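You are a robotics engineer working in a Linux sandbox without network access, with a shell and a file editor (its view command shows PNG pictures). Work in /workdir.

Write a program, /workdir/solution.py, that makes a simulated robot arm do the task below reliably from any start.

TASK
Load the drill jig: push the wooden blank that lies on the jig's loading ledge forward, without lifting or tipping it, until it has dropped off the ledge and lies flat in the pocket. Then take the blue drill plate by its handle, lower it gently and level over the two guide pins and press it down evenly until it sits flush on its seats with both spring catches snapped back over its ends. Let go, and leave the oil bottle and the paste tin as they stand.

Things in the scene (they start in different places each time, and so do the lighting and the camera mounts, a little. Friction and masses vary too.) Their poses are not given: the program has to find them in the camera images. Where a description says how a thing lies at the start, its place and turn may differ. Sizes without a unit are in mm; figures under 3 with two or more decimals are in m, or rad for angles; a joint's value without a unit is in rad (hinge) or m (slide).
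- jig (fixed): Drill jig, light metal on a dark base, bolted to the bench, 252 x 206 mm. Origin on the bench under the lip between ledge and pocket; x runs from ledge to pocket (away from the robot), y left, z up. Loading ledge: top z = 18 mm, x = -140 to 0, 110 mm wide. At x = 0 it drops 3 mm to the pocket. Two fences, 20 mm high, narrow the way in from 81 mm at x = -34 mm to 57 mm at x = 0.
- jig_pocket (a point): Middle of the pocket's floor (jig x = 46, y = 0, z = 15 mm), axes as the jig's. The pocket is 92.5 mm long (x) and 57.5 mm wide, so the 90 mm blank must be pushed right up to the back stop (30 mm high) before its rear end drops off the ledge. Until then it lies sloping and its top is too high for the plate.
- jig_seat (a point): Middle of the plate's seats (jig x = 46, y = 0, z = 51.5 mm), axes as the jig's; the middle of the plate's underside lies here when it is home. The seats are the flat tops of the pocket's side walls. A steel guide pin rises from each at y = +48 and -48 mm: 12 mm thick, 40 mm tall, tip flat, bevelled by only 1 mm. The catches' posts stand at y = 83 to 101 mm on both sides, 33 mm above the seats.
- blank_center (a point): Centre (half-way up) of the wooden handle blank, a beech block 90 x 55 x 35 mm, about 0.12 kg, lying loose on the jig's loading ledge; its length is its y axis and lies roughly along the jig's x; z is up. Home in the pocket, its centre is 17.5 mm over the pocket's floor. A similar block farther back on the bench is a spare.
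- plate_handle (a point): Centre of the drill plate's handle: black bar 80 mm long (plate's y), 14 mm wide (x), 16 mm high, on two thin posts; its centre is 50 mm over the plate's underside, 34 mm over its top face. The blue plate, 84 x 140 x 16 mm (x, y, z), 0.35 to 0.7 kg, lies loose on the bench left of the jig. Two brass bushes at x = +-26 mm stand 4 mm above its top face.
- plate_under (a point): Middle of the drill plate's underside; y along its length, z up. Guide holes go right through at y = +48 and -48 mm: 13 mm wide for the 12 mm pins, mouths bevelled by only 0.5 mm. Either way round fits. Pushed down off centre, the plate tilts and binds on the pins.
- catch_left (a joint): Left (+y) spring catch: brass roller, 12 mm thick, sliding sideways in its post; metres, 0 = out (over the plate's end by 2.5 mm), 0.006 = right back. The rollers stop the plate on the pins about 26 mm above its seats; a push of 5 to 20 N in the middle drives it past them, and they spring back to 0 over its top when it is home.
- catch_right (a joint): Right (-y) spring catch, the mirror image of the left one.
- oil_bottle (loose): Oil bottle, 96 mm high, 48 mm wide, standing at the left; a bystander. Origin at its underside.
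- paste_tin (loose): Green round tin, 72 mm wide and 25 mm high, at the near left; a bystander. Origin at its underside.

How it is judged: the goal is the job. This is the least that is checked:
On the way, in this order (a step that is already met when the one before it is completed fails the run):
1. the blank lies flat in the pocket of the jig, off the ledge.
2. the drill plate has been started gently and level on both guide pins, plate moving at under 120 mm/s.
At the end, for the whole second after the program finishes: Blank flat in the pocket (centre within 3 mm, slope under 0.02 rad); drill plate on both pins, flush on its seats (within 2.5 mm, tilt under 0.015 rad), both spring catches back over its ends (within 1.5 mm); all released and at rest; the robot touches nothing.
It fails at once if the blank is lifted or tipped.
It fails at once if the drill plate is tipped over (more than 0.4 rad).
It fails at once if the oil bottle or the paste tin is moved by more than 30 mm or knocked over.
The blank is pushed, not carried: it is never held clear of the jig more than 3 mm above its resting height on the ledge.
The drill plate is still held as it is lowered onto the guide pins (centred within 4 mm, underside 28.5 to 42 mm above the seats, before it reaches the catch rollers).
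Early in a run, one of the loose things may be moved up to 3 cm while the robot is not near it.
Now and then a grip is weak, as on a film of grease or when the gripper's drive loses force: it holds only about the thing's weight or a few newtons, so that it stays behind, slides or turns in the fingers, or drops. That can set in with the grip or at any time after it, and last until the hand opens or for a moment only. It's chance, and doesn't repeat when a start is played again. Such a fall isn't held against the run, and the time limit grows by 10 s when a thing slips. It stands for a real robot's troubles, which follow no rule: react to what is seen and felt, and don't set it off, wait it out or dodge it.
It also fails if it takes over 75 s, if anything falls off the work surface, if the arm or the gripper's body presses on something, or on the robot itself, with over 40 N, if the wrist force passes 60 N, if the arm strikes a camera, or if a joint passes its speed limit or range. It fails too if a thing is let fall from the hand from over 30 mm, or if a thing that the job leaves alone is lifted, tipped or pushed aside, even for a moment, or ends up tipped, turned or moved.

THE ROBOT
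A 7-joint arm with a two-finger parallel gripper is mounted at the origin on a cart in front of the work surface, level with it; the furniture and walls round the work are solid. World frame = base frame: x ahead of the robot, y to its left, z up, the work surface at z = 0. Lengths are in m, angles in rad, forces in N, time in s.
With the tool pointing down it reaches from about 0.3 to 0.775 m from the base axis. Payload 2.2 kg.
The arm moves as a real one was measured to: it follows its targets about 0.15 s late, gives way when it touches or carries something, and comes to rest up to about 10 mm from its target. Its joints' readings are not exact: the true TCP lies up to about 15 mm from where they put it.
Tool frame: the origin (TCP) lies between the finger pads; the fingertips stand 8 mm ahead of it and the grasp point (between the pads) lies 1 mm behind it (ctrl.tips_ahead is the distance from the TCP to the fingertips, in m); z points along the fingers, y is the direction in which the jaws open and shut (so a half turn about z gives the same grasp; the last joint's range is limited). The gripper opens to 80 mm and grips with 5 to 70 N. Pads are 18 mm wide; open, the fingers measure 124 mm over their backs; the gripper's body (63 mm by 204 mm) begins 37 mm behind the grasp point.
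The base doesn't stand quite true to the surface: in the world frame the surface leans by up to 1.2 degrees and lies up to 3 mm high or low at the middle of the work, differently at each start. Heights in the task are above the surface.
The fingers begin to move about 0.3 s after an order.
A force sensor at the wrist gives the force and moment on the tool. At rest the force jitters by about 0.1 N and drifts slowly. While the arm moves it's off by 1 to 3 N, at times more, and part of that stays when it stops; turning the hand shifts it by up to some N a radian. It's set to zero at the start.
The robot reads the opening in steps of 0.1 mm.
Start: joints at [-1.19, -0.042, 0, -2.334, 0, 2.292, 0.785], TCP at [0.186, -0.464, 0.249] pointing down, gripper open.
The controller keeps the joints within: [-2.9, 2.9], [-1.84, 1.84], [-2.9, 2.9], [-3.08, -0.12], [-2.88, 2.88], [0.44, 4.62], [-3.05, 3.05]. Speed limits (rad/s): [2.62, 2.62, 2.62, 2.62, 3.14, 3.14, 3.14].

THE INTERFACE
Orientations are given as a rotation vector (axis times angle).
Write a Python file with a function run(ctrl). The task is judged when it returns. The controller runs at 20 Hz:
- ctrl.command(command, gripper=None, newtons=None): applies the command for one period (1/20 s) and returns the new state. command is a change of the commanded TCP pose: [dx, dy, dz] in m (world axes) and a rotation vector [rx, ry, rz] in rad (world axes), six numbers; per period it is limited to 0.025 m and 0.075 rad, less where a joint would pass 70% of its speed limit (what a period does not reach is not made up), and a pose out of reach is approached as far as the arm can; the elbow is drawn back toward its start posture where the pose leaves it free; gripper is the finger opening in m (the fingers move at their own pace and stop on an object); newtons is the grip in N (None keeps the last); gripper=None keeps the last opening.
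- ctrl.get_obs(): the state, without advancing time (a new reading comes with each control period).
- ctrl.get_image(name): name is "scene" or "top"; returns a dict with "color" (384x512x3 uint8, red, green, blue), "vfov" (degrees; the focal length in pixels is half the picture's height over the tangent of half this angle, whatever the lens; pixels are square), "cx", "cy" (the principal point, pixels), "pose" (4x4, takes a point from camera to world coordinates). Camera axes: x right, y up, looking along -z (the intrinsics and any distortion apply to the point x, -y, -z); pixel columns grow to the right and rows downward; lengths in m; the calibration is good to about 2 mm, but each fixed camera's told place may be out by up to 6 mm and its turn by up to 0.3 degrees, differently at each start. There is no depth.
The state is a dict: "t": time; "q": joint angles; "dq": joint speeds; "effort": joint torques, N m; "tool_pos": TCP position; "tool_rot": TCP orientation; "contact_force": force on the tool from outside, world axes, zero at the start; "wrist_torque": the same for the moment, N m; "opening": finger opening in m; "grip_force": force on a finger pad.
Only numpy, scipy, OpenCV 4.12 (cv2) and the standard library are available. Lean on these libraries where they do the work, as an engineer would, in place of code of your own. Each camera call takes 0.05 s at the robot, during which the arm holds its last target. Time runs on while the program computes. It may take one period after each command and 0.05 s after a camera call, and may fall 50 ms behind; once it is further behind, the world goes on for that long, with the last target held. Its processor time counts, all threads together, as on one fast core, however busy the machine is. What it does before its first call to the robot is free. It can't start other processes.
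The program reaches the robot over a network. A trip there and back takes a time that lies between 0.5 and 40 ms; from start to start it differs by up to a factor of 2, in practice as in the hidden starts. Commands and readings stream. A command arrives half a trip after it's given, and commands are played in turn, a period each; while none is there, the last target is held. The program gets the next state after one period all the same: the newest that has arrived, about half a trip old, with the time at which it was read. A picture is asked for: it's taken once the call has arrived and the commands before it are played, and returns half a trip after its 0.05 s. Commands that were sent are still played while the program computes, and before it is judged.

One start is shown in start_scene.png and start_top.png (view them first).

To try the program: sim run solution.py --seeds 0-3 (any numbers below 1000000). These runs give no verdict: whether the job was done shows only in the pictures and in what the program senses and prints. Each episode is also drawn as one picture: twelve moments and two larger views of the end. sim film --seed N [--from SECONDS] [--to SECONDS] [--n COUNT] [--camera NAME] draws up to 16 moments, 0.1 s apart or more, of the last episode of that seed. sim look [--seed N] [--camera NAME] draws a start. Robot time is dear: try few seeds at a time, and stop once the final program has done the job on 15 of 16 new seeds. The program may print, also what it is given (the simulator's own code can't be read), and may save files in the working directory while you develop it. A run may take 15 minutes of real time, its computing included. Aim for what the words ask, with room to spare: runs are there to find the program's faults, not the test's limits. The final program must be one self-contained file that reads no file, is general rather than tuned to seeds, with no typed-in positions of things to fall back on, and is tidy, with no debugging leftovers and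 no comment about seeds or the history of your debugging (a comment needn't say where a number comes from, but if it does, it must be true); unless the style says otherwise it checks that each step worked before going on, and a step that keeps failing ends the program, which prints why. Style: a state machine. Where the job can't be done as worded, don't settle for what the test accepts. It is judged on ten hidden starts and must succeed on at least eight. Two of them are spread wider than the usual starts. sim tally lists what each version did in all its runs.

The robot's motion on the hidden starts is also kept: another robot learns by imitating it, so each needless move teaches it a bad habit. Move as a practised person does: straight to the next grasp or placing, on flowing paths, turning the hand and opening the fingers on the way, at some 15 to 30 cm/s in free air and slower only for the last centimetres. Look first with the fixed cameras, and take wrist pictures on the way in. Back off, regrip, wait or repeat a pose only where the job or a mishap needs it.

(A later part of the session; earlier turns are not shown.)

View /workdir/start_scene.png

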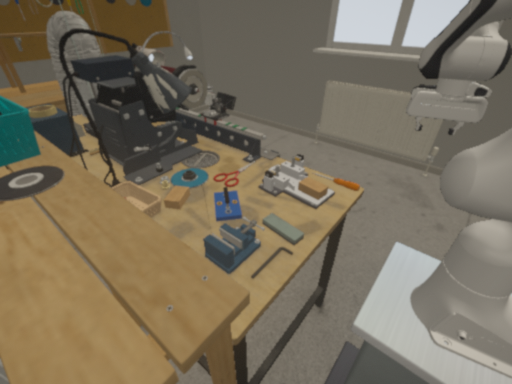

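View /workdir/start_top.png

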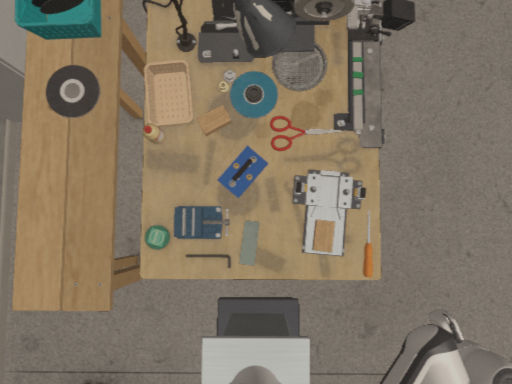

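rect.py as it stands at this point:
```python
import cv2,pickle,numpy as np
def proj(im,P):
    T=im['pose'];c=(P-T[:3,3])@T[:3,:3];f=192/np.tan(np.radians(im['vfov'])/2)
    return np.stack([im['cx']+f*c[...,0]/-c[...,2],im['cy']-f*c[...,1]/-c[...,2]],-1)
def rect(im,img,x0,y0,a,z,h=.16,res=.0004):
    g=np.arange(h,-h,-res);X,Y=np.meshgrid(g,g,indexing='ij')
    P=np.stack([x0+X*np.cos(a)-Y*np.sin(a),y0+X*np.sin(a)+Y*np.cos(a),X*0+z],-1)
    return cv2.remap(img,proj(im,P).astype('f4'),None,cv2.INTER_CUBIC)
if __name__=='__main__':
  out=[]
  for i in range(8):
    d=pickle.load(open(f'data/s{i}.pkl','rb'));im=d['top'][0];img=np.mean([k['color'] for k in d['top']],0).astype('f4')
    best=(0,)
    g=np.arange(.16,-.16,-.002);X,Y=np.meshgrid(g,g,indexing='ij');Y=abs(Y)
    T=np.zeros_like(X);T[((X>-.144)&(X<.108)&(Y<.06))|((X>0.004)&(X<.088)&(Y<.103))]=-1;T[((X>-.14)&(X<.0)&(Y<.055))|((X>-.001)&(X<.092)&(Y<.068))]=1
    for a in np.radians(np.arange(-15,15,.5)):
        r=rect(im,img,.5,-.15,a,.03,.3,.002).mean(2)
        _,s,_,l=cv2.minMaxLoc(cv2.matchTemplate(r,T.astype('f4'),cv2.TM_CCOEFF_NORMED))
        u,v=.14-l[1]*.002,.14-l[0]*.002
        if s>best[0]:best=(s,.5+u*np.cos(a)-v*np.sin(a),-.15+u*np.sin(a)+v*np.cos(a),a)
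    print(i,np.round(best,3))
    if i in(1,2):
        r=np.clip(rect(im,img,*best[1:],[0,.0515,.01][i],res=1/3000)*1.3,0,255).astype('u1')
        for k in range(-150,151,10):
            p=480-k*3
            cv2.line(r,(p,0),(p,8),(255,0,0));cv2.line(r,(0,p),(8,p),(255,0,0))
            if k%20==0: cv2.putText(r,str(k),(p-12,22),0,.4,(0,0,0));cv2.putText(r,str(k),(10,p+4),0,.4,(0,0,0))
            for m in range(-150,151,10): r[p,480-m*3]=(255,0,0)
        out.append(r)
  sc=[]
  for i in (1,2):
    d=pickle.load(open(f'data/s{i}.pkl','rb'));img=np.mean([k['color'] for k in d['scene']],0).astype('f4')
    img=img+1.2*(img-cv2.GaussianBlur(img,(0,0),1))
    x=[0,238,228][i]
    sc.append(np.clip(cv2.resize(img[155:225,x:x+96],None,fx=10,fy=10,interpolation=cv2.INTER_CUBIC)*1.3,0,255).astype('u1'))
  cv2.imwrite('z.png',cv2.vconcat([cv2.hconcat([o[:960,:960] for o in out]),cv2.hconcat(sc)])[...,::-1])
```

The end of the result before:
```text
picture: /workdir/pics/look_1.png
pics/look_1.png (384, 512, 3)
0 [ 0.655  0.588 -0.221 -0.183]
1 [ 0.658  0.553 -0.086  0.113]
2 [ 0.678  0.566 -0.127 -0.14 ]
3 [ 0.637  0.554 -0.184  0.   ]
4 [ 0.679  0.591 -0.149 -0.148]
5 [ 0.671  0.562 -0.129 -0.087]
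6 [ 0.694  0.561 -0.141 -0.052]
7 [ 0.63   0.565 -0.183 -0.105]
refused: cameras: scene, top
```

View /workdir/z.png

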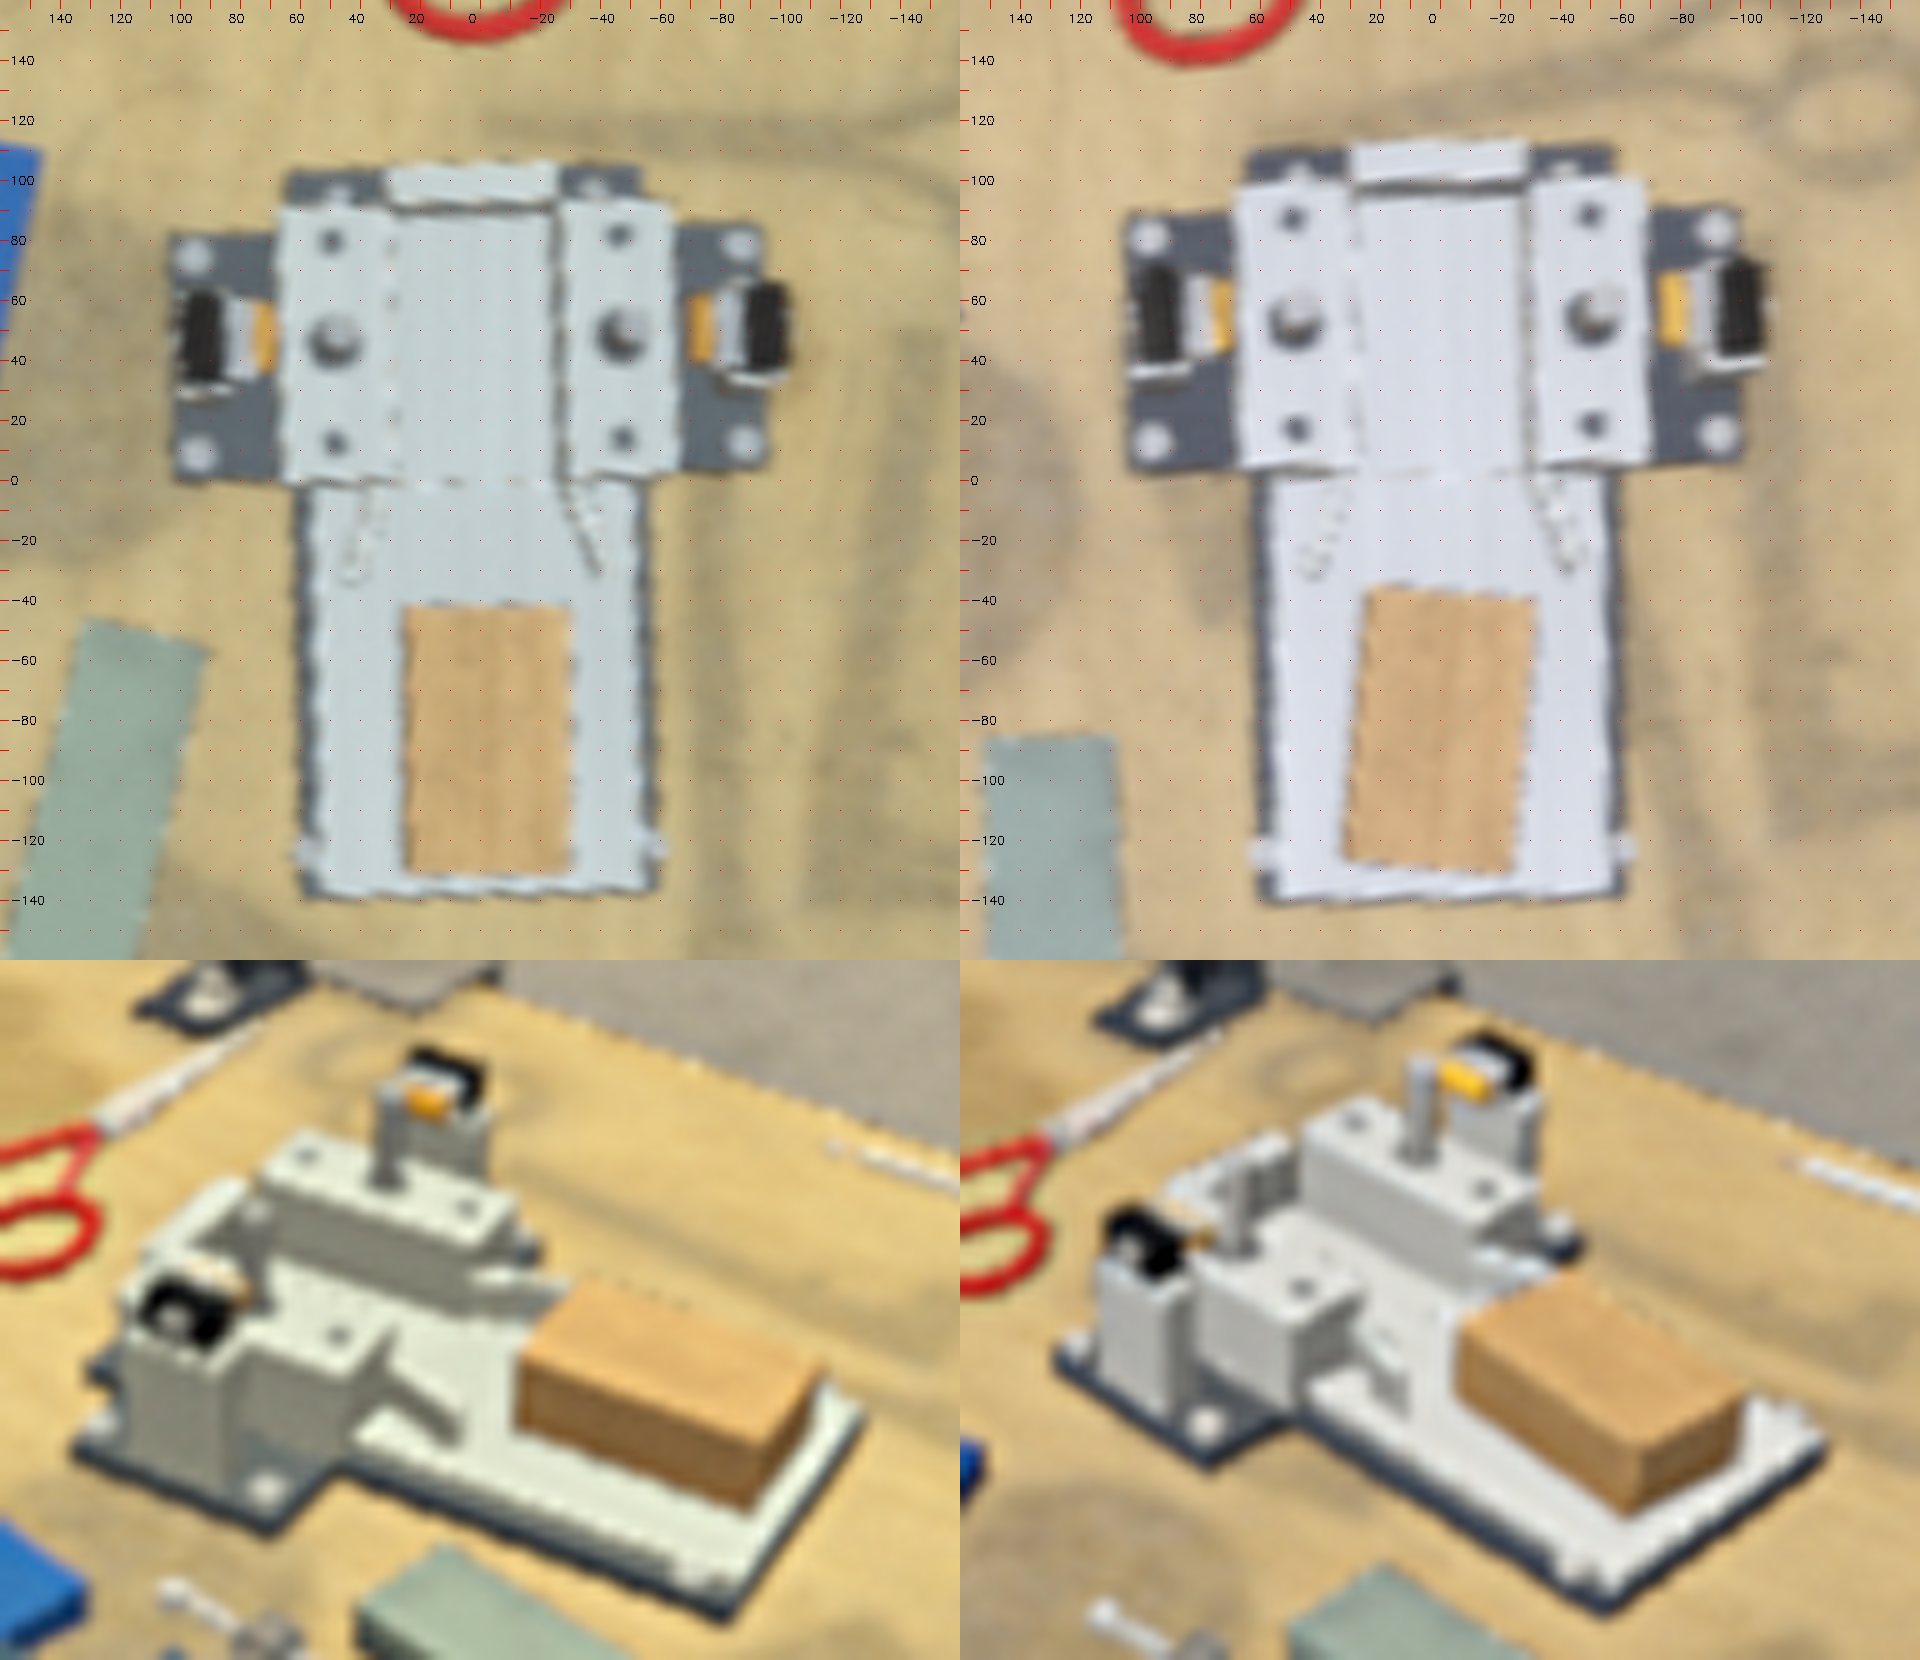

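```bash
cd /workdir; cat > vis.py <<'E'
import cv2
import numpy as np
from scipy.spatial.transform import Rotation

MM = 1e-3
UP = np.array([0.0, 0.0, 1.0])

# ---------------------------------------------------------------- poses (4x4 matrices)


def pose(position=(0, 0, 0), rotvec=(0, 0, 0)):
    T = np.eye(4)
    T[:3, :3] = Rotation.from_rotvec(rotvec).as_matrix()
    T[:3, 3] = position
    return T


def shift(x=0.0, y=0.0, z=0.0):
    """A translation given in mm."""
    return pose(np.array([x, y, z]) * MM)


def turn(x=0.0, y=0.0, z=0.0):
    return pose(rotvec=(x, y, z))


def relative(A, B):
    """B in the frame of A."""
    return np.linalg.solve(A, B)


def transform(T, points):
    return points @ T[:3, :3].T + T[:3, 3]


def difference(A, B):
    """Translation and rotation vector, in world axes, that take B to A."""
    return np.r_[A[:3, 3] - B[:3, 3], Rotation.from_matrix(A[:3, :3] @ B[:3, :3].T).as_rotvec()]


def moved(T, step):
    """T translated and turned about its own origin, in world axes."""
    out = pose(T[:3, 3] + step[:3], step[3:])
    out[:3, :3] = out[:3, :3] @ T[:3, :3]
    return out


def yaw(T):
    return np.arctan2(T[1, 0], T[0, 0])


def tilt(T):
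    return np.arccos(np.clip(T[2, 2], -1, 1))


# ---------------------------------------------------------------- shapes

# Rough colours; the true ones are estimated from each picture.
COLOURS = dict(alloy=(165, 165, 165), base=(70, 70, 75), steel=(130, 130, 130), bolt=(145, 145, 145),
               socket=(75, 75, 75), black=(35, 33, 32), brass=(165, 125, 60), wood=(155, 120, 85),
               blue=(45, 75, 135), bore=(90, 90, 95), shell=(165, 165, 165), finger=(150, 150, 150),
               pad=(50, 50, 50), unknown=(0, 0, 0))
MATERIALS = list(COLOURS)
CUBE = np.array([(x, y, z) for x in (-1, 1) for y in (-1, 1) for z in (-1, 1)], float)


class Solid:
    """A box spanning the given ranges (mm), or the cylinder along `axis` inscribed in it."""

    def __init__(self, material, x, y, z, axis=None, rotvec=(0, 0, 0)):
        span = np.array([x, y, z], float) * MM
        self.frame = pose(span.mean(1), rotvec) @ np.diag([*np.ptp(span, axis=1) / 2, 1])
        self.axis = axis
        self.label = 1 + 3 * MATERIALS.index(material)

    def cast(self, eye, rays):
        """Depth (inf if missed) and face label along each ray, given in the solid's unit frame."""
        with np.errstate(divide="ignore", invalid="ignore"):
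            middle = [-e / r for e, r in zip(eye, rays)]
            half = [1 / np.abs(r) for r in rays]
            if self.axis is not None:
                i, j = (k for k in range(3) if k != self.axis)
                square = rays[i] ** 2 + rays[j] ** 2
                middle[i] = middle[j] = -(eye[i] * rays[i] + eye[j] * rays[j]) / square
                half[i] = half[j] = np.sqrt(square - (eye[i] * rays[j] - eye[j] * rays[i]) ** 2) / square
            near = [m - h for m, h in zip(middle, half)]
            far = [m + h for m, h in zip(middle, half)]
            depth = np.maximum(np.maximum(near[0], near[1]), near[2])
            hit = depth < np.minimum(np.minimum(far[0], far[1]), far[2])
        face = np.where(depth == near[2], np.uint8(2), depth == near[1])
        return np.where(hit, depth, np.inf), self.label + face


def stud(material, x, y, radius, z):
    return Solid(material, (x - radius, x + radius), (y - radius, y + radius), z, axis=2)


#MODELS

# ---------------------------------------------------------------- vision


class Picture:
    """A camera image with its (corrected) pinhole model."""

    def __init__(self, shot, correction=np.zeros(6)):
        self.colour = shot["color"].astype(np.float32)
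        self.focal = self.colour.shape[0] / 2 / np.tan(np.radians(shot["vfov"]) / 2)
        self.centre = np.array([shot["cx"], shot["cy"]])
        self.pose = moved(np.asarray(shot["pose"], float), correction)

    def project(self, points):
        local = (points - self.pose[:3, 3]) @ self.pose[:3, :3]
        return self.centre + self.focal * local[..., :2] * (-1, 1) / local[..., 2:]

    def ray_matrix(self):
        """Takes (column, row, 1) to a world direction of unit depth."""
        (cx, cy), f = self.centre, self.focal
        return self.pose[:3, :3] @ np.array([[1, 0, -cx], [0, -1, cy], [0, 0, -f]]) / f

    def plan_view(self, frame, half_size, step):
        """The picture resampled on the frame's xy plane: rows along x, columns along y."""
        ticks = np.arange(-half_size, half_size + step / 2, step)
        corners = np.float32([(0, 0), (1, 0), (1, 1), (0, 1)]) * (len(ticks) - 1)
        points = np.c_[ticks[0] + corners[:, ::-1] * step, np.zeros(4)]
        warp = cv2.getPerspectiveTransform(np.float32(self.project(transform(frame, points))), corners)
        return cv2.warpPerspective(self.colour, warp, (len(ticks), len(ticks)), borderMode=cv2.BORDER_REPLICATE)


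class Window:
    """The part of a picture round a body, in which the body's model is drawn and compared."""

    FINE = 3        # rays per pixel, each way
    BLUR = 0.65     # of the lens, pixels

    def __init__(self, picture, solids, T, scenery=(), margin=7):
        self.picture, self.solids = picture, solids
        pixels = np.vstack([self.outline(s, T) for s in solids if s.label != UNKNOWN])
        limit = np.array(picture.colour.shape[1::-1])
        self.low = np.clip(pixels.min(0).astype(int) - margin, 0, limit - 4)
        high = np.clip(pixels.max(0).astype(int) + margin + 1, self.low + 4, limit)
        self.seen = picture.colour[self.low[1]:high[1], self.low[0]:high[0]]
        self.size = tuple(high - self.low)
        self.columns, self.rows = (np.float32(low - 0.5 + (np.arange(n * self.FINE) + 0.5) / self.FINE)
                                   for low, n in zip(self.low, self.size))
        self.depth = np.full((len(self.rows), len(self.columns)), FAR, np.float32)
        self.labels = np.zeros(self.depth.shape, np.uint8)
        self.weight = np.ones(self.seen.shape[:2], np.float32)
        for other, place in scenery:
            self.draw(other, place, self.depth, self.labels)

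    def outline(self, solid, T):
        return self.picture.project(transform(T @ solid.frame, CUBE))

    def draw(self, solids, T, depth, labels):
        ray_matrix = self.picture.ray_matrix()
        for solid in solids:
            pixels = (self.outline(solid, T) - self.low + 0.5) * self.FINE
            (c0, r0), (c1, r1) = np.maximum([pixels.min(0), pixels.max(0) + 1], 0).astype(int)
            area = np.s_[r0:r1, c0:c1]
            if depth[area].size:
                to_unit = np.linalg.inv(T @ solid.frame)
                rays = [a * self.columns[c0:c1] + (b * self.rows[r0:r1, None] + c)
                        for a, b, c in np.float32(to_unit[:3, :3] @ ray_matrix)]
                distance, label = solid.cast(np.float32(transform(to_unit, self.picture.pose[:3, 3])), rays)
                np.copyto(labels[area], label, where=distance < depth[area])
                np.minimum(depth[area], distance, out=depth[area])

    def paint(self, labels):
        """The picture that the face labels give with best-fitting colours, and where it can be trusted."""
        width, height = self.size
        used = np.union1d(0, np.flatnonzero(np.bincount(labels.ravel())))
        cover = np.dstack([cv2.resize(cv2.compare(labels, int(k), cv2.CMP_EQ), self.size,
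                                      interpolation=cv2.INTER_AREA) for k in used]) / np.float32(255)
        cover = smooth(cover, self.BLUR).reshape(height, width, -1)
        known = cover[..., used >= UNKNOWN].sum(2) < 0.02
        bare = np.float32(cover[..., 0] > 0.98) + 1e-6
        backdrop = cover[..., :1] * smooth(self.seen * bare[..., None], 1.2) / smooth(bare, 1.2)[..., None]
        faces = cover[..., 1:].reshape(height * width, -1)
        weighted = faces.T * (self.weight * known).ravel()
        rough = np.float32(list(COLOURS.values()))[(used[1:] - 1) // 3]
        colours = np.linalg.solve(weighted @ faces + 0.2 * np.eye(len(rough)),
                                  weighted @ (self.seen - backdrop).reshape(-1, 3) + 0.2 * rough)
        return backdrop + (faces @ np.float32(colours)).reshape(height, width, 3), known

    def compare(self, T, blur):
        """Gauss-Newton normal equations (H, g) for a step of the body from the pose T."""
        depth, labels = self.depth.copy(), self.labels.copy()
        self.draw(self.solids, T, depth, labels)
        self.drawn, known = self.paint(labels)
        drawn, error = smooth(self.drawn, blur), smooth((self.seen - self.drawn) * known[..., None], blur)
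        self.weight = 1 / (1 + (error ** 2).sum(2) / 15 ** 2)

        # A pixel moves with the body where the nearest surface round it is the body's.
        reach = np.ones((int(self.FINE * (2 + 2 * blur)) | 1,) * 2, np.uint8)
        centres = np.s_[self.FINE // 2::self.FINE, self.FINE // 2::self.FINE]
        own = cv2.erode(np.where(depth < self.depth, depth, FAR), reach)[centres]
        r, c = np.nonzero(known & (own < FAR) & (own < cv2.erode(depth, reach)[centres] + 0.01))
        eye = self.picture.pose[:3, 3]
        points = eye + np.c_[c + self.low[0], r + self.low[1], np.ones(len(r))] \
            @ self.picture.ray_matrix().T * own[r, c, None]
        flow = (self.picture.project(points[:, None] + 1e-5 * np.eye(3))
                - self.picture.project(points)[:, None]) / 1e-5
        slope = np.stack([cv2.Sobel(drawn, -1, *d, ksize=1, scale=0.6)[r, c] for d in ((1, 0), (0, 1))], 2)
        by_shift = -slope @ flow.transpose(0, 2, 1)
        J = np.dstack([by_shift, np.cross((points - T[:3, 3])[:, None], by_shift)]).reshape(-1, 6)
        weighted = J.T * np.repeat(self.weight[r, c], 3) / PIXEL_NOISE ** 2
        self.match = self.weight[r, c].mean() if len(r) else 0.0
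        self.error = error * known[..., None]
        return weighted @ J, weighted @ error[r, c].ravel()


UNKNOWN = 1 + 3 * MATERIALS.index("unknown")
FAR = np.float32(9.0)
PIXEL_NOISE = 15.0
COARSE_TO_FINE = (2.0, 2.0, 1.5, 1.0, 0.7, 0.5, 0.5, 0.5)


def smooth(image, sigma):
    return cv2.GaussianBlur(image, (0, 0), sigma)


def fit(windows, guess, spread, blurs=COARSE_TO_FINE):
    """The pose that best explains the windows, given a guess and its standard deviations."""
    T, prior = guess, np.diag(np.asarray(spread, float) ** -2)
    for blur in blurs:
        H, g = map(sum, zip(*(window.compare(T, blur) for window in windows)))
        T = moved(T, np.linalg.solve(H + prior, g + prior @ difference(guess, T)))
    return T
E
cat > model0.py <<'E'
from vis import *
JP=dict(bz=10,bx0=-143,bx1=108,by=60,wx0=4,wx1=88,wy=103,sy=67,sx0=0,sx1=92.5,st1=105,sty=28.75,stz=45,px=16,pz=72,cx=15,cy0=86,cy1=99,cz=86,rx=11,rz=73.5,kx=12,kz0=70,kz1=79,ky=77,
 bx=34,byy=94,br=5.5,bh=14,sox=34,sor=3.5,cr=8.5,fw=3,fz=38,b2x=-125,b2y=57,b3x=97,b3y=44,py0=83,py1=101,ly=55,lx=-140)
def jig_model(p):
    globals().update(p)
    S=[Solid('base',(bx0,bx1),(-by,by),(0,bz)),Solid('base',(wx0,wx1),(-wy,wy),(0,bz)),Solid('alloy',(lx,0),(-ly,ly),(bz,18)),Solid('alloy',(0,92.5),(-29,29),(bz,15)),Solid('alloy',(92.5,st1),(-sty,sty),(bz,stz))]
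    for s in(1,-1):
        S+=[Solid('alloy',(sx0,sx1),(s*28.75,s*sy),(bz,51.5)),Solid('alloy',(-35,1),(s*(34.5),s*(34.5+2*fw)),(18,fz),rotvec=(0,0,-s*.34)),
         Solid('alloy',(46-px,46+px),(s*py0,s*py1),(bz,pz)),Solid('black',(46-cx,46+cx),(s*cy0,s*cy1),(pz,cz)),
         Solid('brass',(46-rx,46+rx),(s*67.5,s*79.5),(rz-6,rz+6),axis=0),Solid('bolt',(46-kx,46+kx),(s*ky,s*cy0),(kz0,kz1)),
         stud('steel',46,s*48,6,(51.5,91.2)),stud('socket',46,s*48,cr,(51,51.8)),stud('bolt',b2x,s*b2y,br,(bz,bh)),stud('bolt',b3x,s*b3y,br,(bz,bh))]
        for e in(1,-1): S+=[stud('bolt',46+e*bx,s*byy,br,(bz,bh)),stud('socket',46+e*sox,s*48,sor,(51,51.8))]
    return S
BLANK=[Solid('wood',(-45,45),(-27.5,27.5),(0,35))]
PP=dict(ur=8,ui=4,rr=9,ri=6.5,qy=28,qr=4)
def plate_model(p):
    globals().update(p)
    S=[Solid('blue',(-42,42),(-70,70),(0,16)),Solid('black',(-7,7),(-40,40),(42,58))]
    for s in(1,-1): S+=[stud('brass',s*26,0,ur,(16,20)),stud('socket',s*26,0,ui,(16,20.1)),stud('bolt',0,s*48,rr,(15,16.2)),stud('bore',0,s*48,ri,(15,16.3)),stud('steel',0,s*qy,qr,(16,42))]
    return S
def show(ws,f='z.png',k=5,cols=2):
    T=[]
    for w in ws:
        t=np.hstack([w.seen*1.3,w.drawn*1.3,128+3*w.error]);t=np.clip(t,0,255).astype('u1')
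        s=min(960/t.shape[1],400/t.shape[0]);t=cv2.resize(t,None,fx=s,fy=s,interpolation=cv2.INTER_CUBIC)
        c=np.zeros((400,960,3),'u1');c[:t.shape[0],:t.shape[1]]=t[:400,:960];T.append(c)
    while len(T)%cols:T.append(T[0]*0)
    cv2.imwrite(f,np.vstack([np.hstack(T[i:i+cols]) for i in range(0,len(T),cols)])[...,::-1])
E
cat > t1.py <<'E'
from model0 import *
import pickle,time
np.set_printoptions(precision=2,suppress=True,linewidth=160)
G=[(.588,-.221,-.183),(.553,-.086,.113),(.566,-.127,-.14),(.554,-.184,0),(.591,-.149,-.148),(.562,-.129,-.087),(.561,-.141,-.052),(.565,-.183,-.105)]
J=jig_model(JP);W=[];out=[]
for i,g in enumerate(G):
    d=pickle.load(open(f'data/s{i}.pkl','rb'));P=[Picture(d[n][0]) for n in('top','scene')]
    T=pose((g[0],g[1],0),(0,0,g[2]));B=shift(-87,0,18);R=[]
    for p in P:
        for k in range(2):
            t=time.time()
            w=Window(p,J,T,[(BLANK,T@B)]);T=fit([w],T,[.01,.01,.004,.01,.01,.03]);t=time.time()-t
            wb=Window(p,BLANK,T@B,[(J,T)]);B=relative(T,fit([wb],T@B,[.01,.01,1e-4,1e-4,1e-4,.1]))
        W.append(w);R.append(T);out.append((p,T,T@B))
        print(i,difference(T,np.eye(4))*1e3,difference(B,np.eye(4))*1e3,w.match,t)
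pickle.dump(out,open('data/jigfits.pkl','wb'))
show(W[:8])
E
export OMP_NUM_THREADS=1 OPENBLAS_NUM_THREADS=1; python3 t1.py
```

View /workdir/z.png

```text
0 [ 590.94 -220.64    1.43   15.85   -5.57 -149.44] [-84.46   4.36  17.91   0.36   0.77  59.44] 0.7685901 0.119476318359375
0 [ 586.82 -231.87   -8.17   11.61    1.37 -152.9 ] [-82.66   0.98  17.91   0.35   0.78  60.31] 0.8074858 0.07853817939758301
1 [553.77 -85.51  -4.67   7.43   5.56 134.74] [-87.86  -0.35  18.     0.08  -0.12 -18.74] 0.81717503 0.1049966812133789
1 [ 565.99 -100.94  -11.78   -0.48   10.05  135.68] [-88.35  -3.84  17.95  -0.09  -0.16  -3.29] 0.7969661 0.08836579322814941
2 [ 567.83 -125.06   -0.86   22.21  -16.16 -124.62] [ -85.79    2.69   17.93   -1.38   -2.1  -106.43] 0.797187 0.10088729858398438
2 [ 566.05 -129.56  -15.58   12.35   -6.25 -126.05] [ -85.37    0.2    17.93   -1.39   -2.12 -108.34] 0.78593653 0.08869171142578125
3 [ 555.14 -183.92   -2.15    3.73  -28.82   25.47] [-89.93  -0.89  18.07  -2.08  -0.27 -79.83] 0.78151363 0.1021275520324707
3 [ 562.54 -186.2    -9.6    -0.99  -29.97   26.78] [-89.97  -4.78  18.04  -2.24  -0.27 -84.51] 0.75209326 0.07848095893859863
4 [ 592.66 -149.63   -3.11   -0.49   10.88 -130.62] [-86.01  -1.05  18.     0.56   0.14 -78.22] 0.81590474 0.09553098678588867
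4 [ 599.61 -160.81   -0.72  -12.01    7.21 -125.9 ] [-84.12  -5.62  17.91   0.77   0.44 -96.11] 0.7848247 0.07843804359436035
5 [ 564.76 -128.38   -6.97   20.39   -7.76  -68.16] [ -90.05   -0.68   18.03   -0.55   -1.89 -108.53] 0.81113017 0.1030428409576416
5 [ 573.65 -137.49   -8.16    3.79    0.69  -66.65] [ -90.49   -4.58   18.     -0.58   -1.96 -116.72] 0.7181499 0.08703231811523438
6 [ 561.05 -139.64    1.8     4.43    8.64  -34.57] [-83.4    2.16  18.02   0.29  -0.15 -40.84] 0.83003205 0.10017728805541992
6 [ 570.15 -140.04    0.07   -1.08    7.24  -35.01] [-83.02  -1.44  17.97   0.2   -0.13 -28.05] 0.8127117 0.07796382904052734
7 [ 567.07 -182.75   -3.01   14.49  -11.08  -80.48] [-87.93   4.94  17.94   0.76   1.03  77.34] 0.8104998 0.10606718063354492
7 [ 568.22 -189.15   -9.95   11.5   -13.33  -86.29] [-87.42   0.83  17.94   1.05   1.31  99.12] 0.76601547 0.07476544380187988
```

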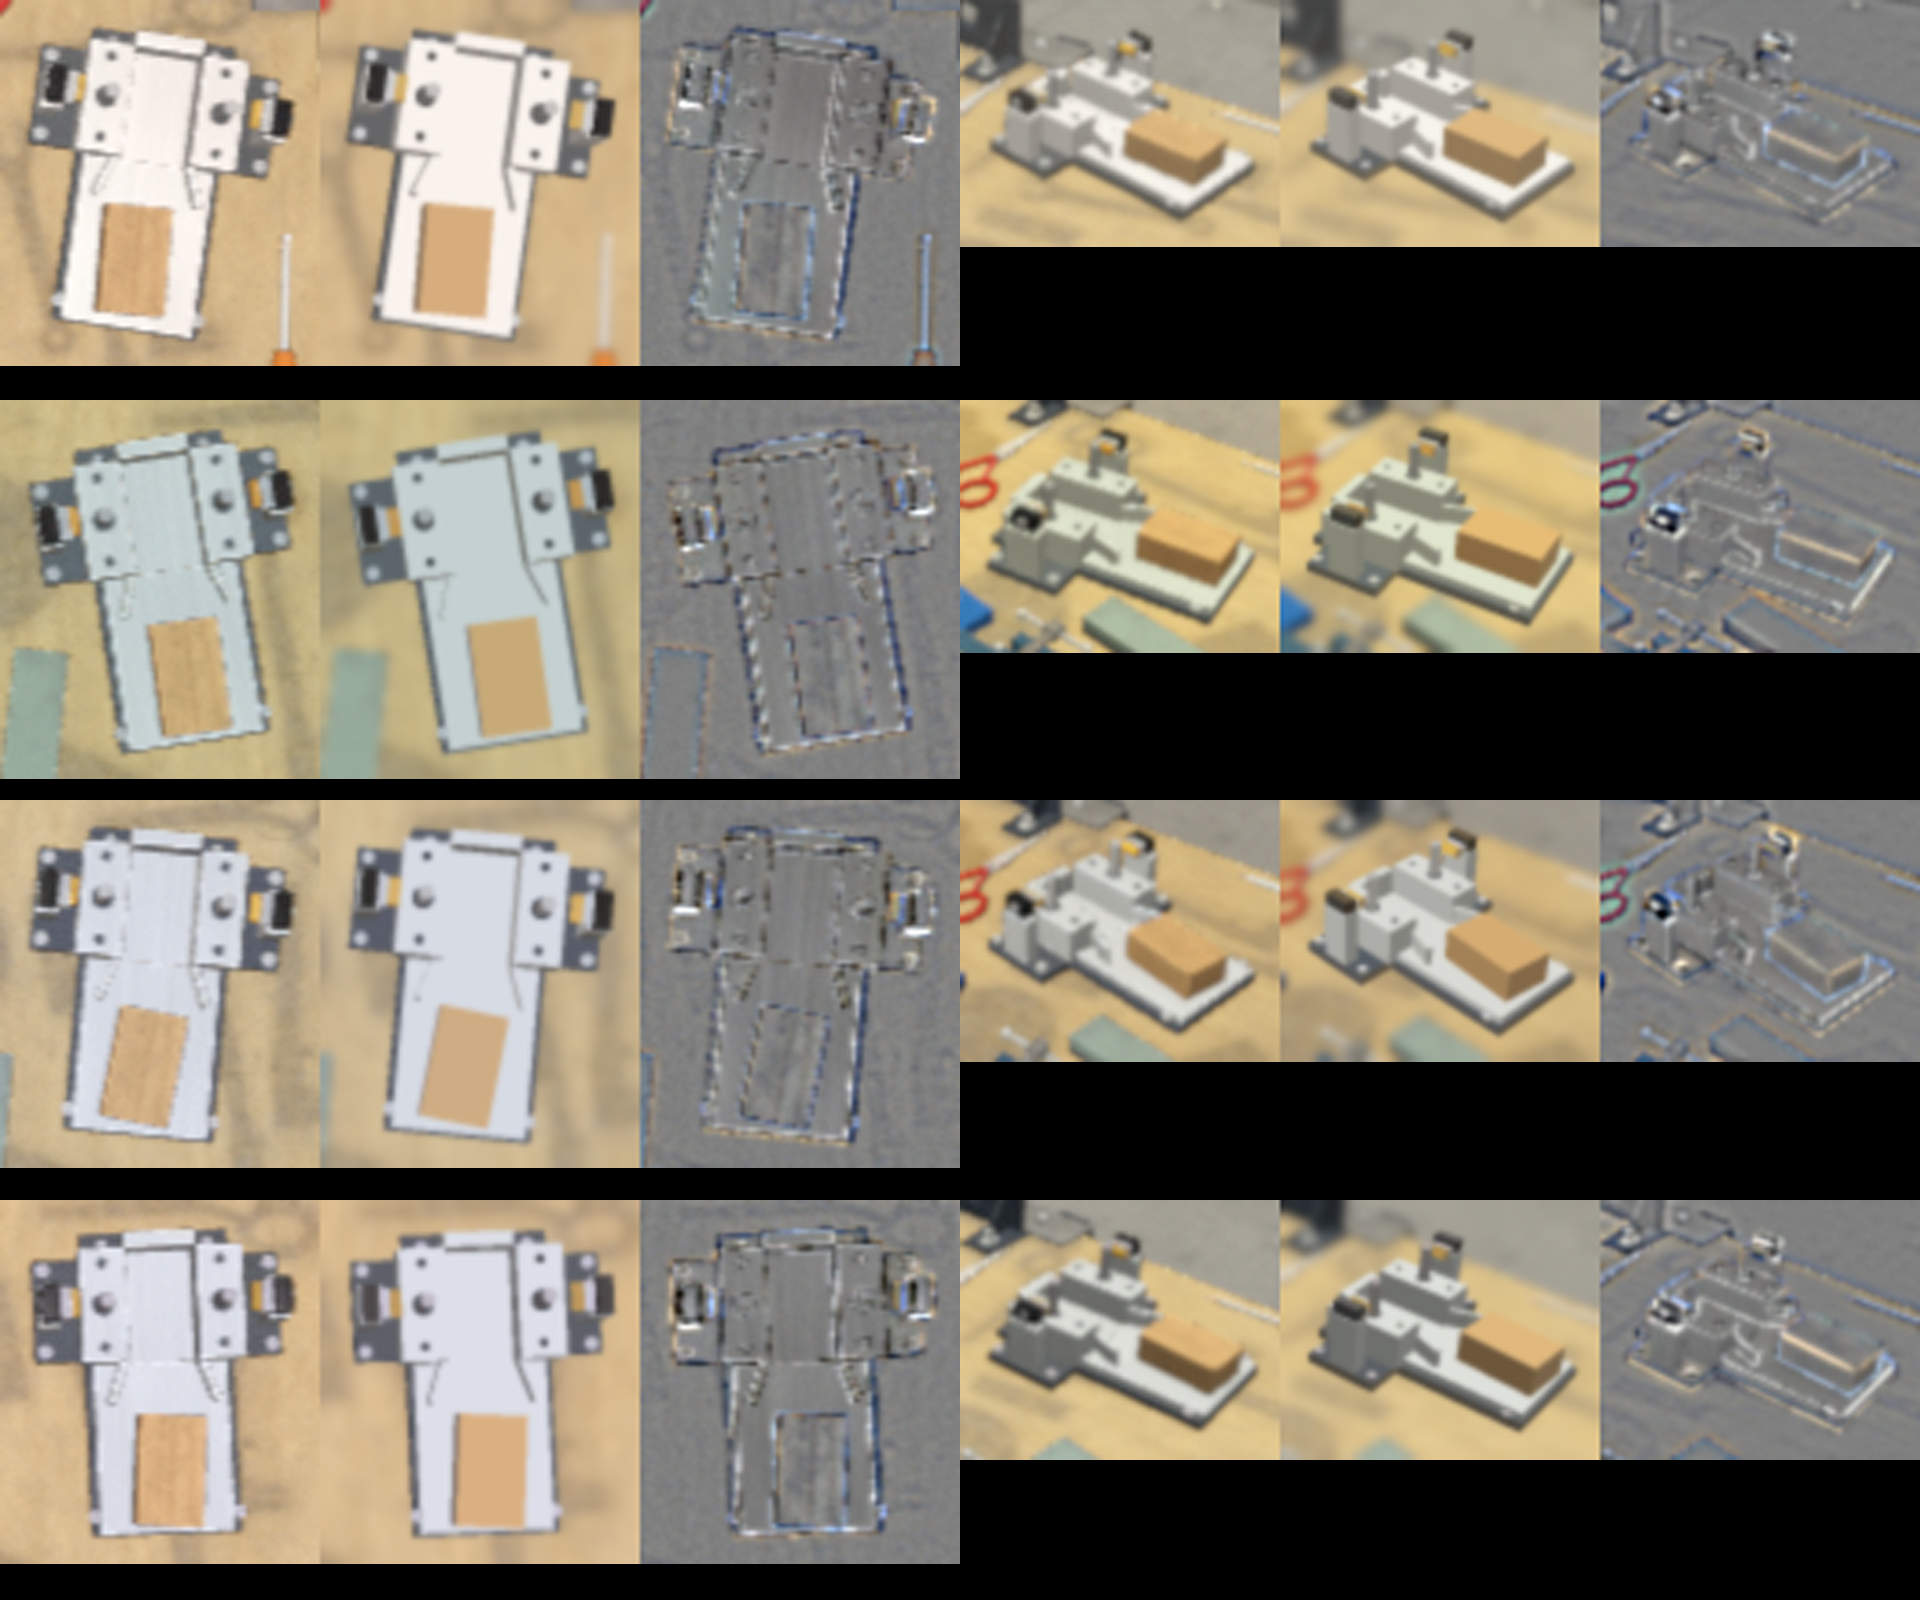

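```bash
cd /workdir; python3 - <<'E'
s=open('vis.py').read()
s=s.replace("        self.size = tuple(high - self.low)\n","        self.light = (self.seen / 255) ** self.GAMMA\n        self.size = tuple(high - self.low)\n")
s=s.replace("    BLUR = 0.65 ","    GAMMA = 2.2\n    BLUR = 0.65 ")
s=s.replace("smooth(self.seen * bare","smooth(self.light * bare").replace("(self.seen - backdrop)","(self.light - backdrop)")
s=s.replace("rough = np.float32(list(COLOURS.values()))[(used[1:] - 1) // 3]","rough = (np.float32(list(COLOURS.values()))[(used[1:] - 1) // 3] / 255) ** self.GAMMA")
s=s.replace("        return backdrop + (faces @ np.float32(colours)).reshape(height, width, 3), known","        light = backdrop + (faces @ np.float32(colours)).reshape(height, width, 3)\n        return 255 * np.maximum(light, 1e-3) ** (1 / self.GAMMA), known")
open('vis.py','w').write(s)
E
cat > t2.py <<'E'
from model0 import *
import pickle
F=pickle.load(open('data/jigfits.pkl','rb'));J=jig_model(JP)
for g in(1,1.6,2.2,3):
  for b in(.4,.5,.6,.7,.8):
    Window.GAMMA=g;Window.BLUR=b;m=[]
    for p,T,B in F[:8]:
        w=Window(p,BLANK,B,[(J,T)]);fit([w],B,[.01]*6,(.5,)*3);m.append(w.match)
    print(g,b,np.mean(m[::2]),np.mean(m[1::2]))
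E
export OMP_NUM_THREADS=1 OPENBLAS_NUM_THREADS=1; python3 t2.py; python3 -c "
import pickle,numpy as np
np.set_printoptions(linewidth=200)
d=pickle.load(open('data/s3.pkl','rb'));a=np.mean([k['color'] for k in d['top']],0)
print(a[138:176,202:206].mean(1).T.round().astype(int));print(a[220:223,308:340].mean(0).T.round().astype(int))"
```

```text
1 0.4 0.84537816 0.77855045
1 0.5 0.85531807 0.7800865
1 0.6 0.85795444 0.7799511
1 0.7 0.8548017 0.775067
1 0.8 0.8461733 0.7680054
1.6 0.4 0.8455434 0.7860772
1.6 0.5 0.8560151 0.79669917
1.6 0.6 0.85858244 0.7994921
1.6 0.7 0.85469043 0.79825175
1.6 0.8 0.84625185 0.801049
2.2 0.4 0.8412615 0.7888166
2.2 0.5 0.85517836 0.80979455
2.2 0.6 0.85959995 0.8200724
2.2 0.7 0.8568933 0.82714653
2.2 0.8 0.84829235 0.84355694
3 0.4 0.8391169 0.7937034
3 0.5 0.8543492 0.8013166
3 0.6 0.86141527 0.8092507
3 0.7 0.8592432 0.83085245
3 0.8 0.8500721 0.8360132
[[165 164 164 163 139  71  46  45  45  44  44  44  46  44  62 119  94 110 120 138 140  89  51  46  45  44  44  43  43  44  43  52 101 153 159 160 160 160]
 [142 141 142 141 128  94  86  85  86  85  85  86  87  86  90 120  94 101 110 127 134 104  88  87  86  86  85  85  85  84  84  84  94 132 137 138 139 138]
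 [110 110 110 112 122 141 143 144 145 144 144 145 146 146 142 139 106  99 102 119 141 139 146 147 147 147 147 146 146 146 146 140  98 106 107 108 110 109]]
[[168 168 168 167 166 155 120 131 168 171 170 169 167 164 164 166 165 165 167 168 169 171 171 172 175 163 148 166 169 170 170 168]
 [169 169 170 168 168 155 114 105 135 139 137 136 134 131 132 133 131 132 135 137 137 138 137 139 143 138 145 168 171 171 171 169]
 [177 177 177 176 175 161 114  80 100 102 101 100  98  97  97  99  96  97 100 102 101 101 100 103 108 116 148 175 179 179 179 177]]
```

```bash
cd /workdir; python3 - <<'E'
s=open('vis.py').read()
s=s.replace("        return 255 * np.maximum(light, 1e-3) ** (1 / self.GAMMA), known","        drawn = 255 * np.maximum(light, 1e-3) ** (1 / self.GAMMA)\n        return drawn + self.SHARP * (drawn - smooth(drawn, 1.0)), known")
s=s.replace("    GAMMA = 2.2\n","    GAMMA = 2.2\n    SHARP = 0.3\n")
open('vis.py','w').write(s)
s=open('model0.py').read()
s=s.replace("lx=-140)","lx=-140,nr=4,nz=77,ny=103,kL=45,kW=27.5,kH=35,blur0=7,blur1=9,sh0=3,sh1=3,fy=34.5)").replace("(s*(34.5),s*(34.5+2*fw))","(s*fy,s*(fy+2*fw))")
s=s.replace("stud('steel',46,s*48,6","Solid('steel',(46-nr,46+nr),(s*95,s*ny),(nz-nr,nz+nr),axis=1),stud('steel',46,s*48,6")
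open('model0.py','w').write(s)
E
cat > t3.py <<'E'
from model0 import *
import pickle,multiprocessing as mp
cv2.setNumThreads(1)
np.set_printoptions(precision=1,suppress=True,linewidth=160)
F=pickle.load(open('data/jigfits.pkl','rb'));K=list(JP);g0=np.array([JP[k] for k in K],float)
D=[pickle.load(open(f'data/s{i}.pkl','rb')) for i in range(8)]
Window.FINE=5
def res(i,g,x,ret=False):
    p=dict(zip(K,g));J=jig_model(p);BL=[Solid('wood',(-p['kL'],p['kL']),(-p['kW'],p['kW']),(0,p['kH']))]
    T=moved(F[2*i][1],x[:6]*U[:6]);B=T@moved(relative(F[2*i][1],F[2*i][2]),np.r_[x[6:8]*1e-3,0,0,0,x[8]*.01]);R=[];W=[]
    for c in(0,1):
        w=Window(F[2*i+c][0],J0,F[2*i+c][1]);w.BLUR=p[f'blur{c}']/10;w.SHARP=float(p[f'sh{c}']/10)
        Tc=moved(T,x[9:]*U[9:]) if c else T
        w.draw(J,Tc,w.depth,w.labels);w.draw(BL,Tc@relative(T,B),w.depth,w.labels)
        w.drawn,_=w.paint(w.labels);w.error=w.seen-w.drawn
        if (i,c) not in M: M[i,c]=cv2.dilate(w.labels,np.ones((17,17)))[2::5,2::5]>0
        R.append(w.error[M[i,c]].ravel());W.append(w)
    return W if ret else np.concatenate(R)
M={};J0=jig_model(JP)
U=np.array([1e-3]*3+[.01]*3+[1,1,1]+[1e-3]*3+[.01]*3)
def job(a):
    i,g,x=a;r=res(i,g,x);v=np.r_[g,x];n=len(g);Jm=[]
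    for k in range(len(v)):
        e=np.zeros(len(v));e[k]=.4
        Jm.append((res(i,(v+e)[:n],(v+e)[n:])-res(i,(v-e)[:n],(v-e)[n:]))/.8)
    Jm=np.array(Jm,float);w=1/(1+(r/10)**2)/15**2
    return (Jm*w)@Jm.T,-(Jm*w)@r,np.abs(r).mean()
g=g0.copy();X=np.zeros((8,15));n=len(g)
for i in range(8):X[i,9:]=difference(F[2*i+1][1],F[2*i][1])/U[9:];res(i,g,X[i])
with mp.Pool(4) as P:
  for it in range(12):
    H=np.zeros((n+120,)*2);b=np.zeros(n+120);o=P.map(job,[(i,g,X[i]) for i in range(8)])
    H[:n,:n]+=np.eye(n)/9;b[:n]+=(g0-g)/9
    for i,(h,bb,_) in enumerate(o):
        ix=np.r_[:n,n+15*i:n+15*i+15];H[np.ix_(ix,ix)]+=h;b[ix]+=bb
        pr=np.array([99,99,4,1.2,1.2,99,99,99,99,7,7,7,.3,.3,.3])**-2.;cur=X[i].copy();cur[2:5]+=(difference(F[2*i][1],turn(z=yaw(F[2*i][1])))/U[:6])[2:5]
        H[ix[n:],ix[n:]]+=pr;b[ix[n:]]-=pr*cur
    s=np.linalg.solve(H,b)*1.3;g+=s[:n];X+=s[n:].reshape(8,15);print(it,np.mean([k[2] for k in o]))
R={k:round(float(v),1) for k,v in zip(K,g)};print(R);print(X)
pickle.dump(R,open('data/JP.pkl','wb'))
show(sum([res(i,g,X[i],True) for i in range(1,4)],[]))
E
export OMP_NUM_THREADS=1 OPENBLAS_NUM_THREADS=1; time python3 t3.py
```

View /workdir/z.png

```text
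0 5.279414
1 4.009928
2 3.6455796
3 3.5600739
4 3.529819
5 3.5141292
6 3.5087912
7 3.5041754
8 3.5011516
9 3.4997692
10 3.4946752
11 3.4954138
{'bz': 11.8, 'bx0': -142.8, 'bx1': 109.9, 'by': 61.9, 'wx0': 3.2, 'wx1': 89.2, 'wy': 102.9, 'sy': 65.9, 'sx0': -0.2, 'sx1': 91.5, 'st1': 105.5, 'sty': 28.4, 'stz': 46.0, 'px': 17.5, 'pz': 65.8, 'cx': 14.7, 'cy0': 84.0, 'cy1': 99.9, 'cz': 83.6, 'rx': 10.2, 'rz': 74.6, 'kx': 12.0, 'kz0': 64.9, 'kz1': 81.0, 'ky': 75.3, 'bx': 34.0, 'byy': 94.3, 'br': 5.6, 'bh': 16.8, 'sox': 34.0, 'sor': 4.5, 'cr': 9.4, 'fw': 2.9, 'fz': 37.1, 'b2x': -125.3, 'b2y': 58.9, 'b3x': 97.2, 'b3y': 44.0, 'py0': 83.3, 'py1': 100.4, 'ly': 55.3, 'lx': -140.3, 'nr': 10.5, 'nz': 70.1, 'ny': 100.1, 'kL': 45.0, 'kW': 27.1, 'kH': 33.4, 'blur0': 5.7, 'blur1': 8.5, 'sh0': -0.2, 'sh1': 2.0, 'fy': 35.1}
[[  0.   -0.6  -1.7  -0.8   0.8  -0.1   0.2  -0.   -0.3  -5.2  -8.7  -6.1   0.7   0.3   0.1]
 [ -0.5  -0.1  -0.5  -0.3   1.5  -0.1  -0.1  -0.9  -0.3  10.1 -12.   -3.6  -0.2  -0.3   0.3]
 [ -0.3  -0.2  -1.1  -0.2   1.6   0.1   0.2  -0.6   0.2  -3.2  -1.7 -11.7   0.   -0.3   0. ]
 [ -0.4  -0.   -0.3  -0.2   1.3  -0.1   0.2  -0.5  -0.3   6.3  -0.7  -5.7  -0.2  -0.7   0.3]
 [  0.   -0.4  -1.4  -0.5   0.4  -0.    0.5  -0.9  -0.4   5.5  -9.4   5.3  -0.3   0.1   0.7]
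 [ -0.4  -0.1  -1.   -0.1   1.3  -0.1   0.4  -1.4   0.6   6.1  -5.    3.1  -0.9   0.2   0.5]
 [ -0.1  -0.2  -2.1  -0.2   0.8  -0.   -0.1  -1.    0.3   7.6   1.9   2.2  -0.   -0.1  -0.1]
 [  0.   -0.1  -0.7   0.2   0.1   0.1   0.1  -0.7  -0.9  -0.1  -4.5  -4.6  -0.   -0.1   0. ]]

real	1m45.903s
user	6m44.851s
sys	0m3.307s
```

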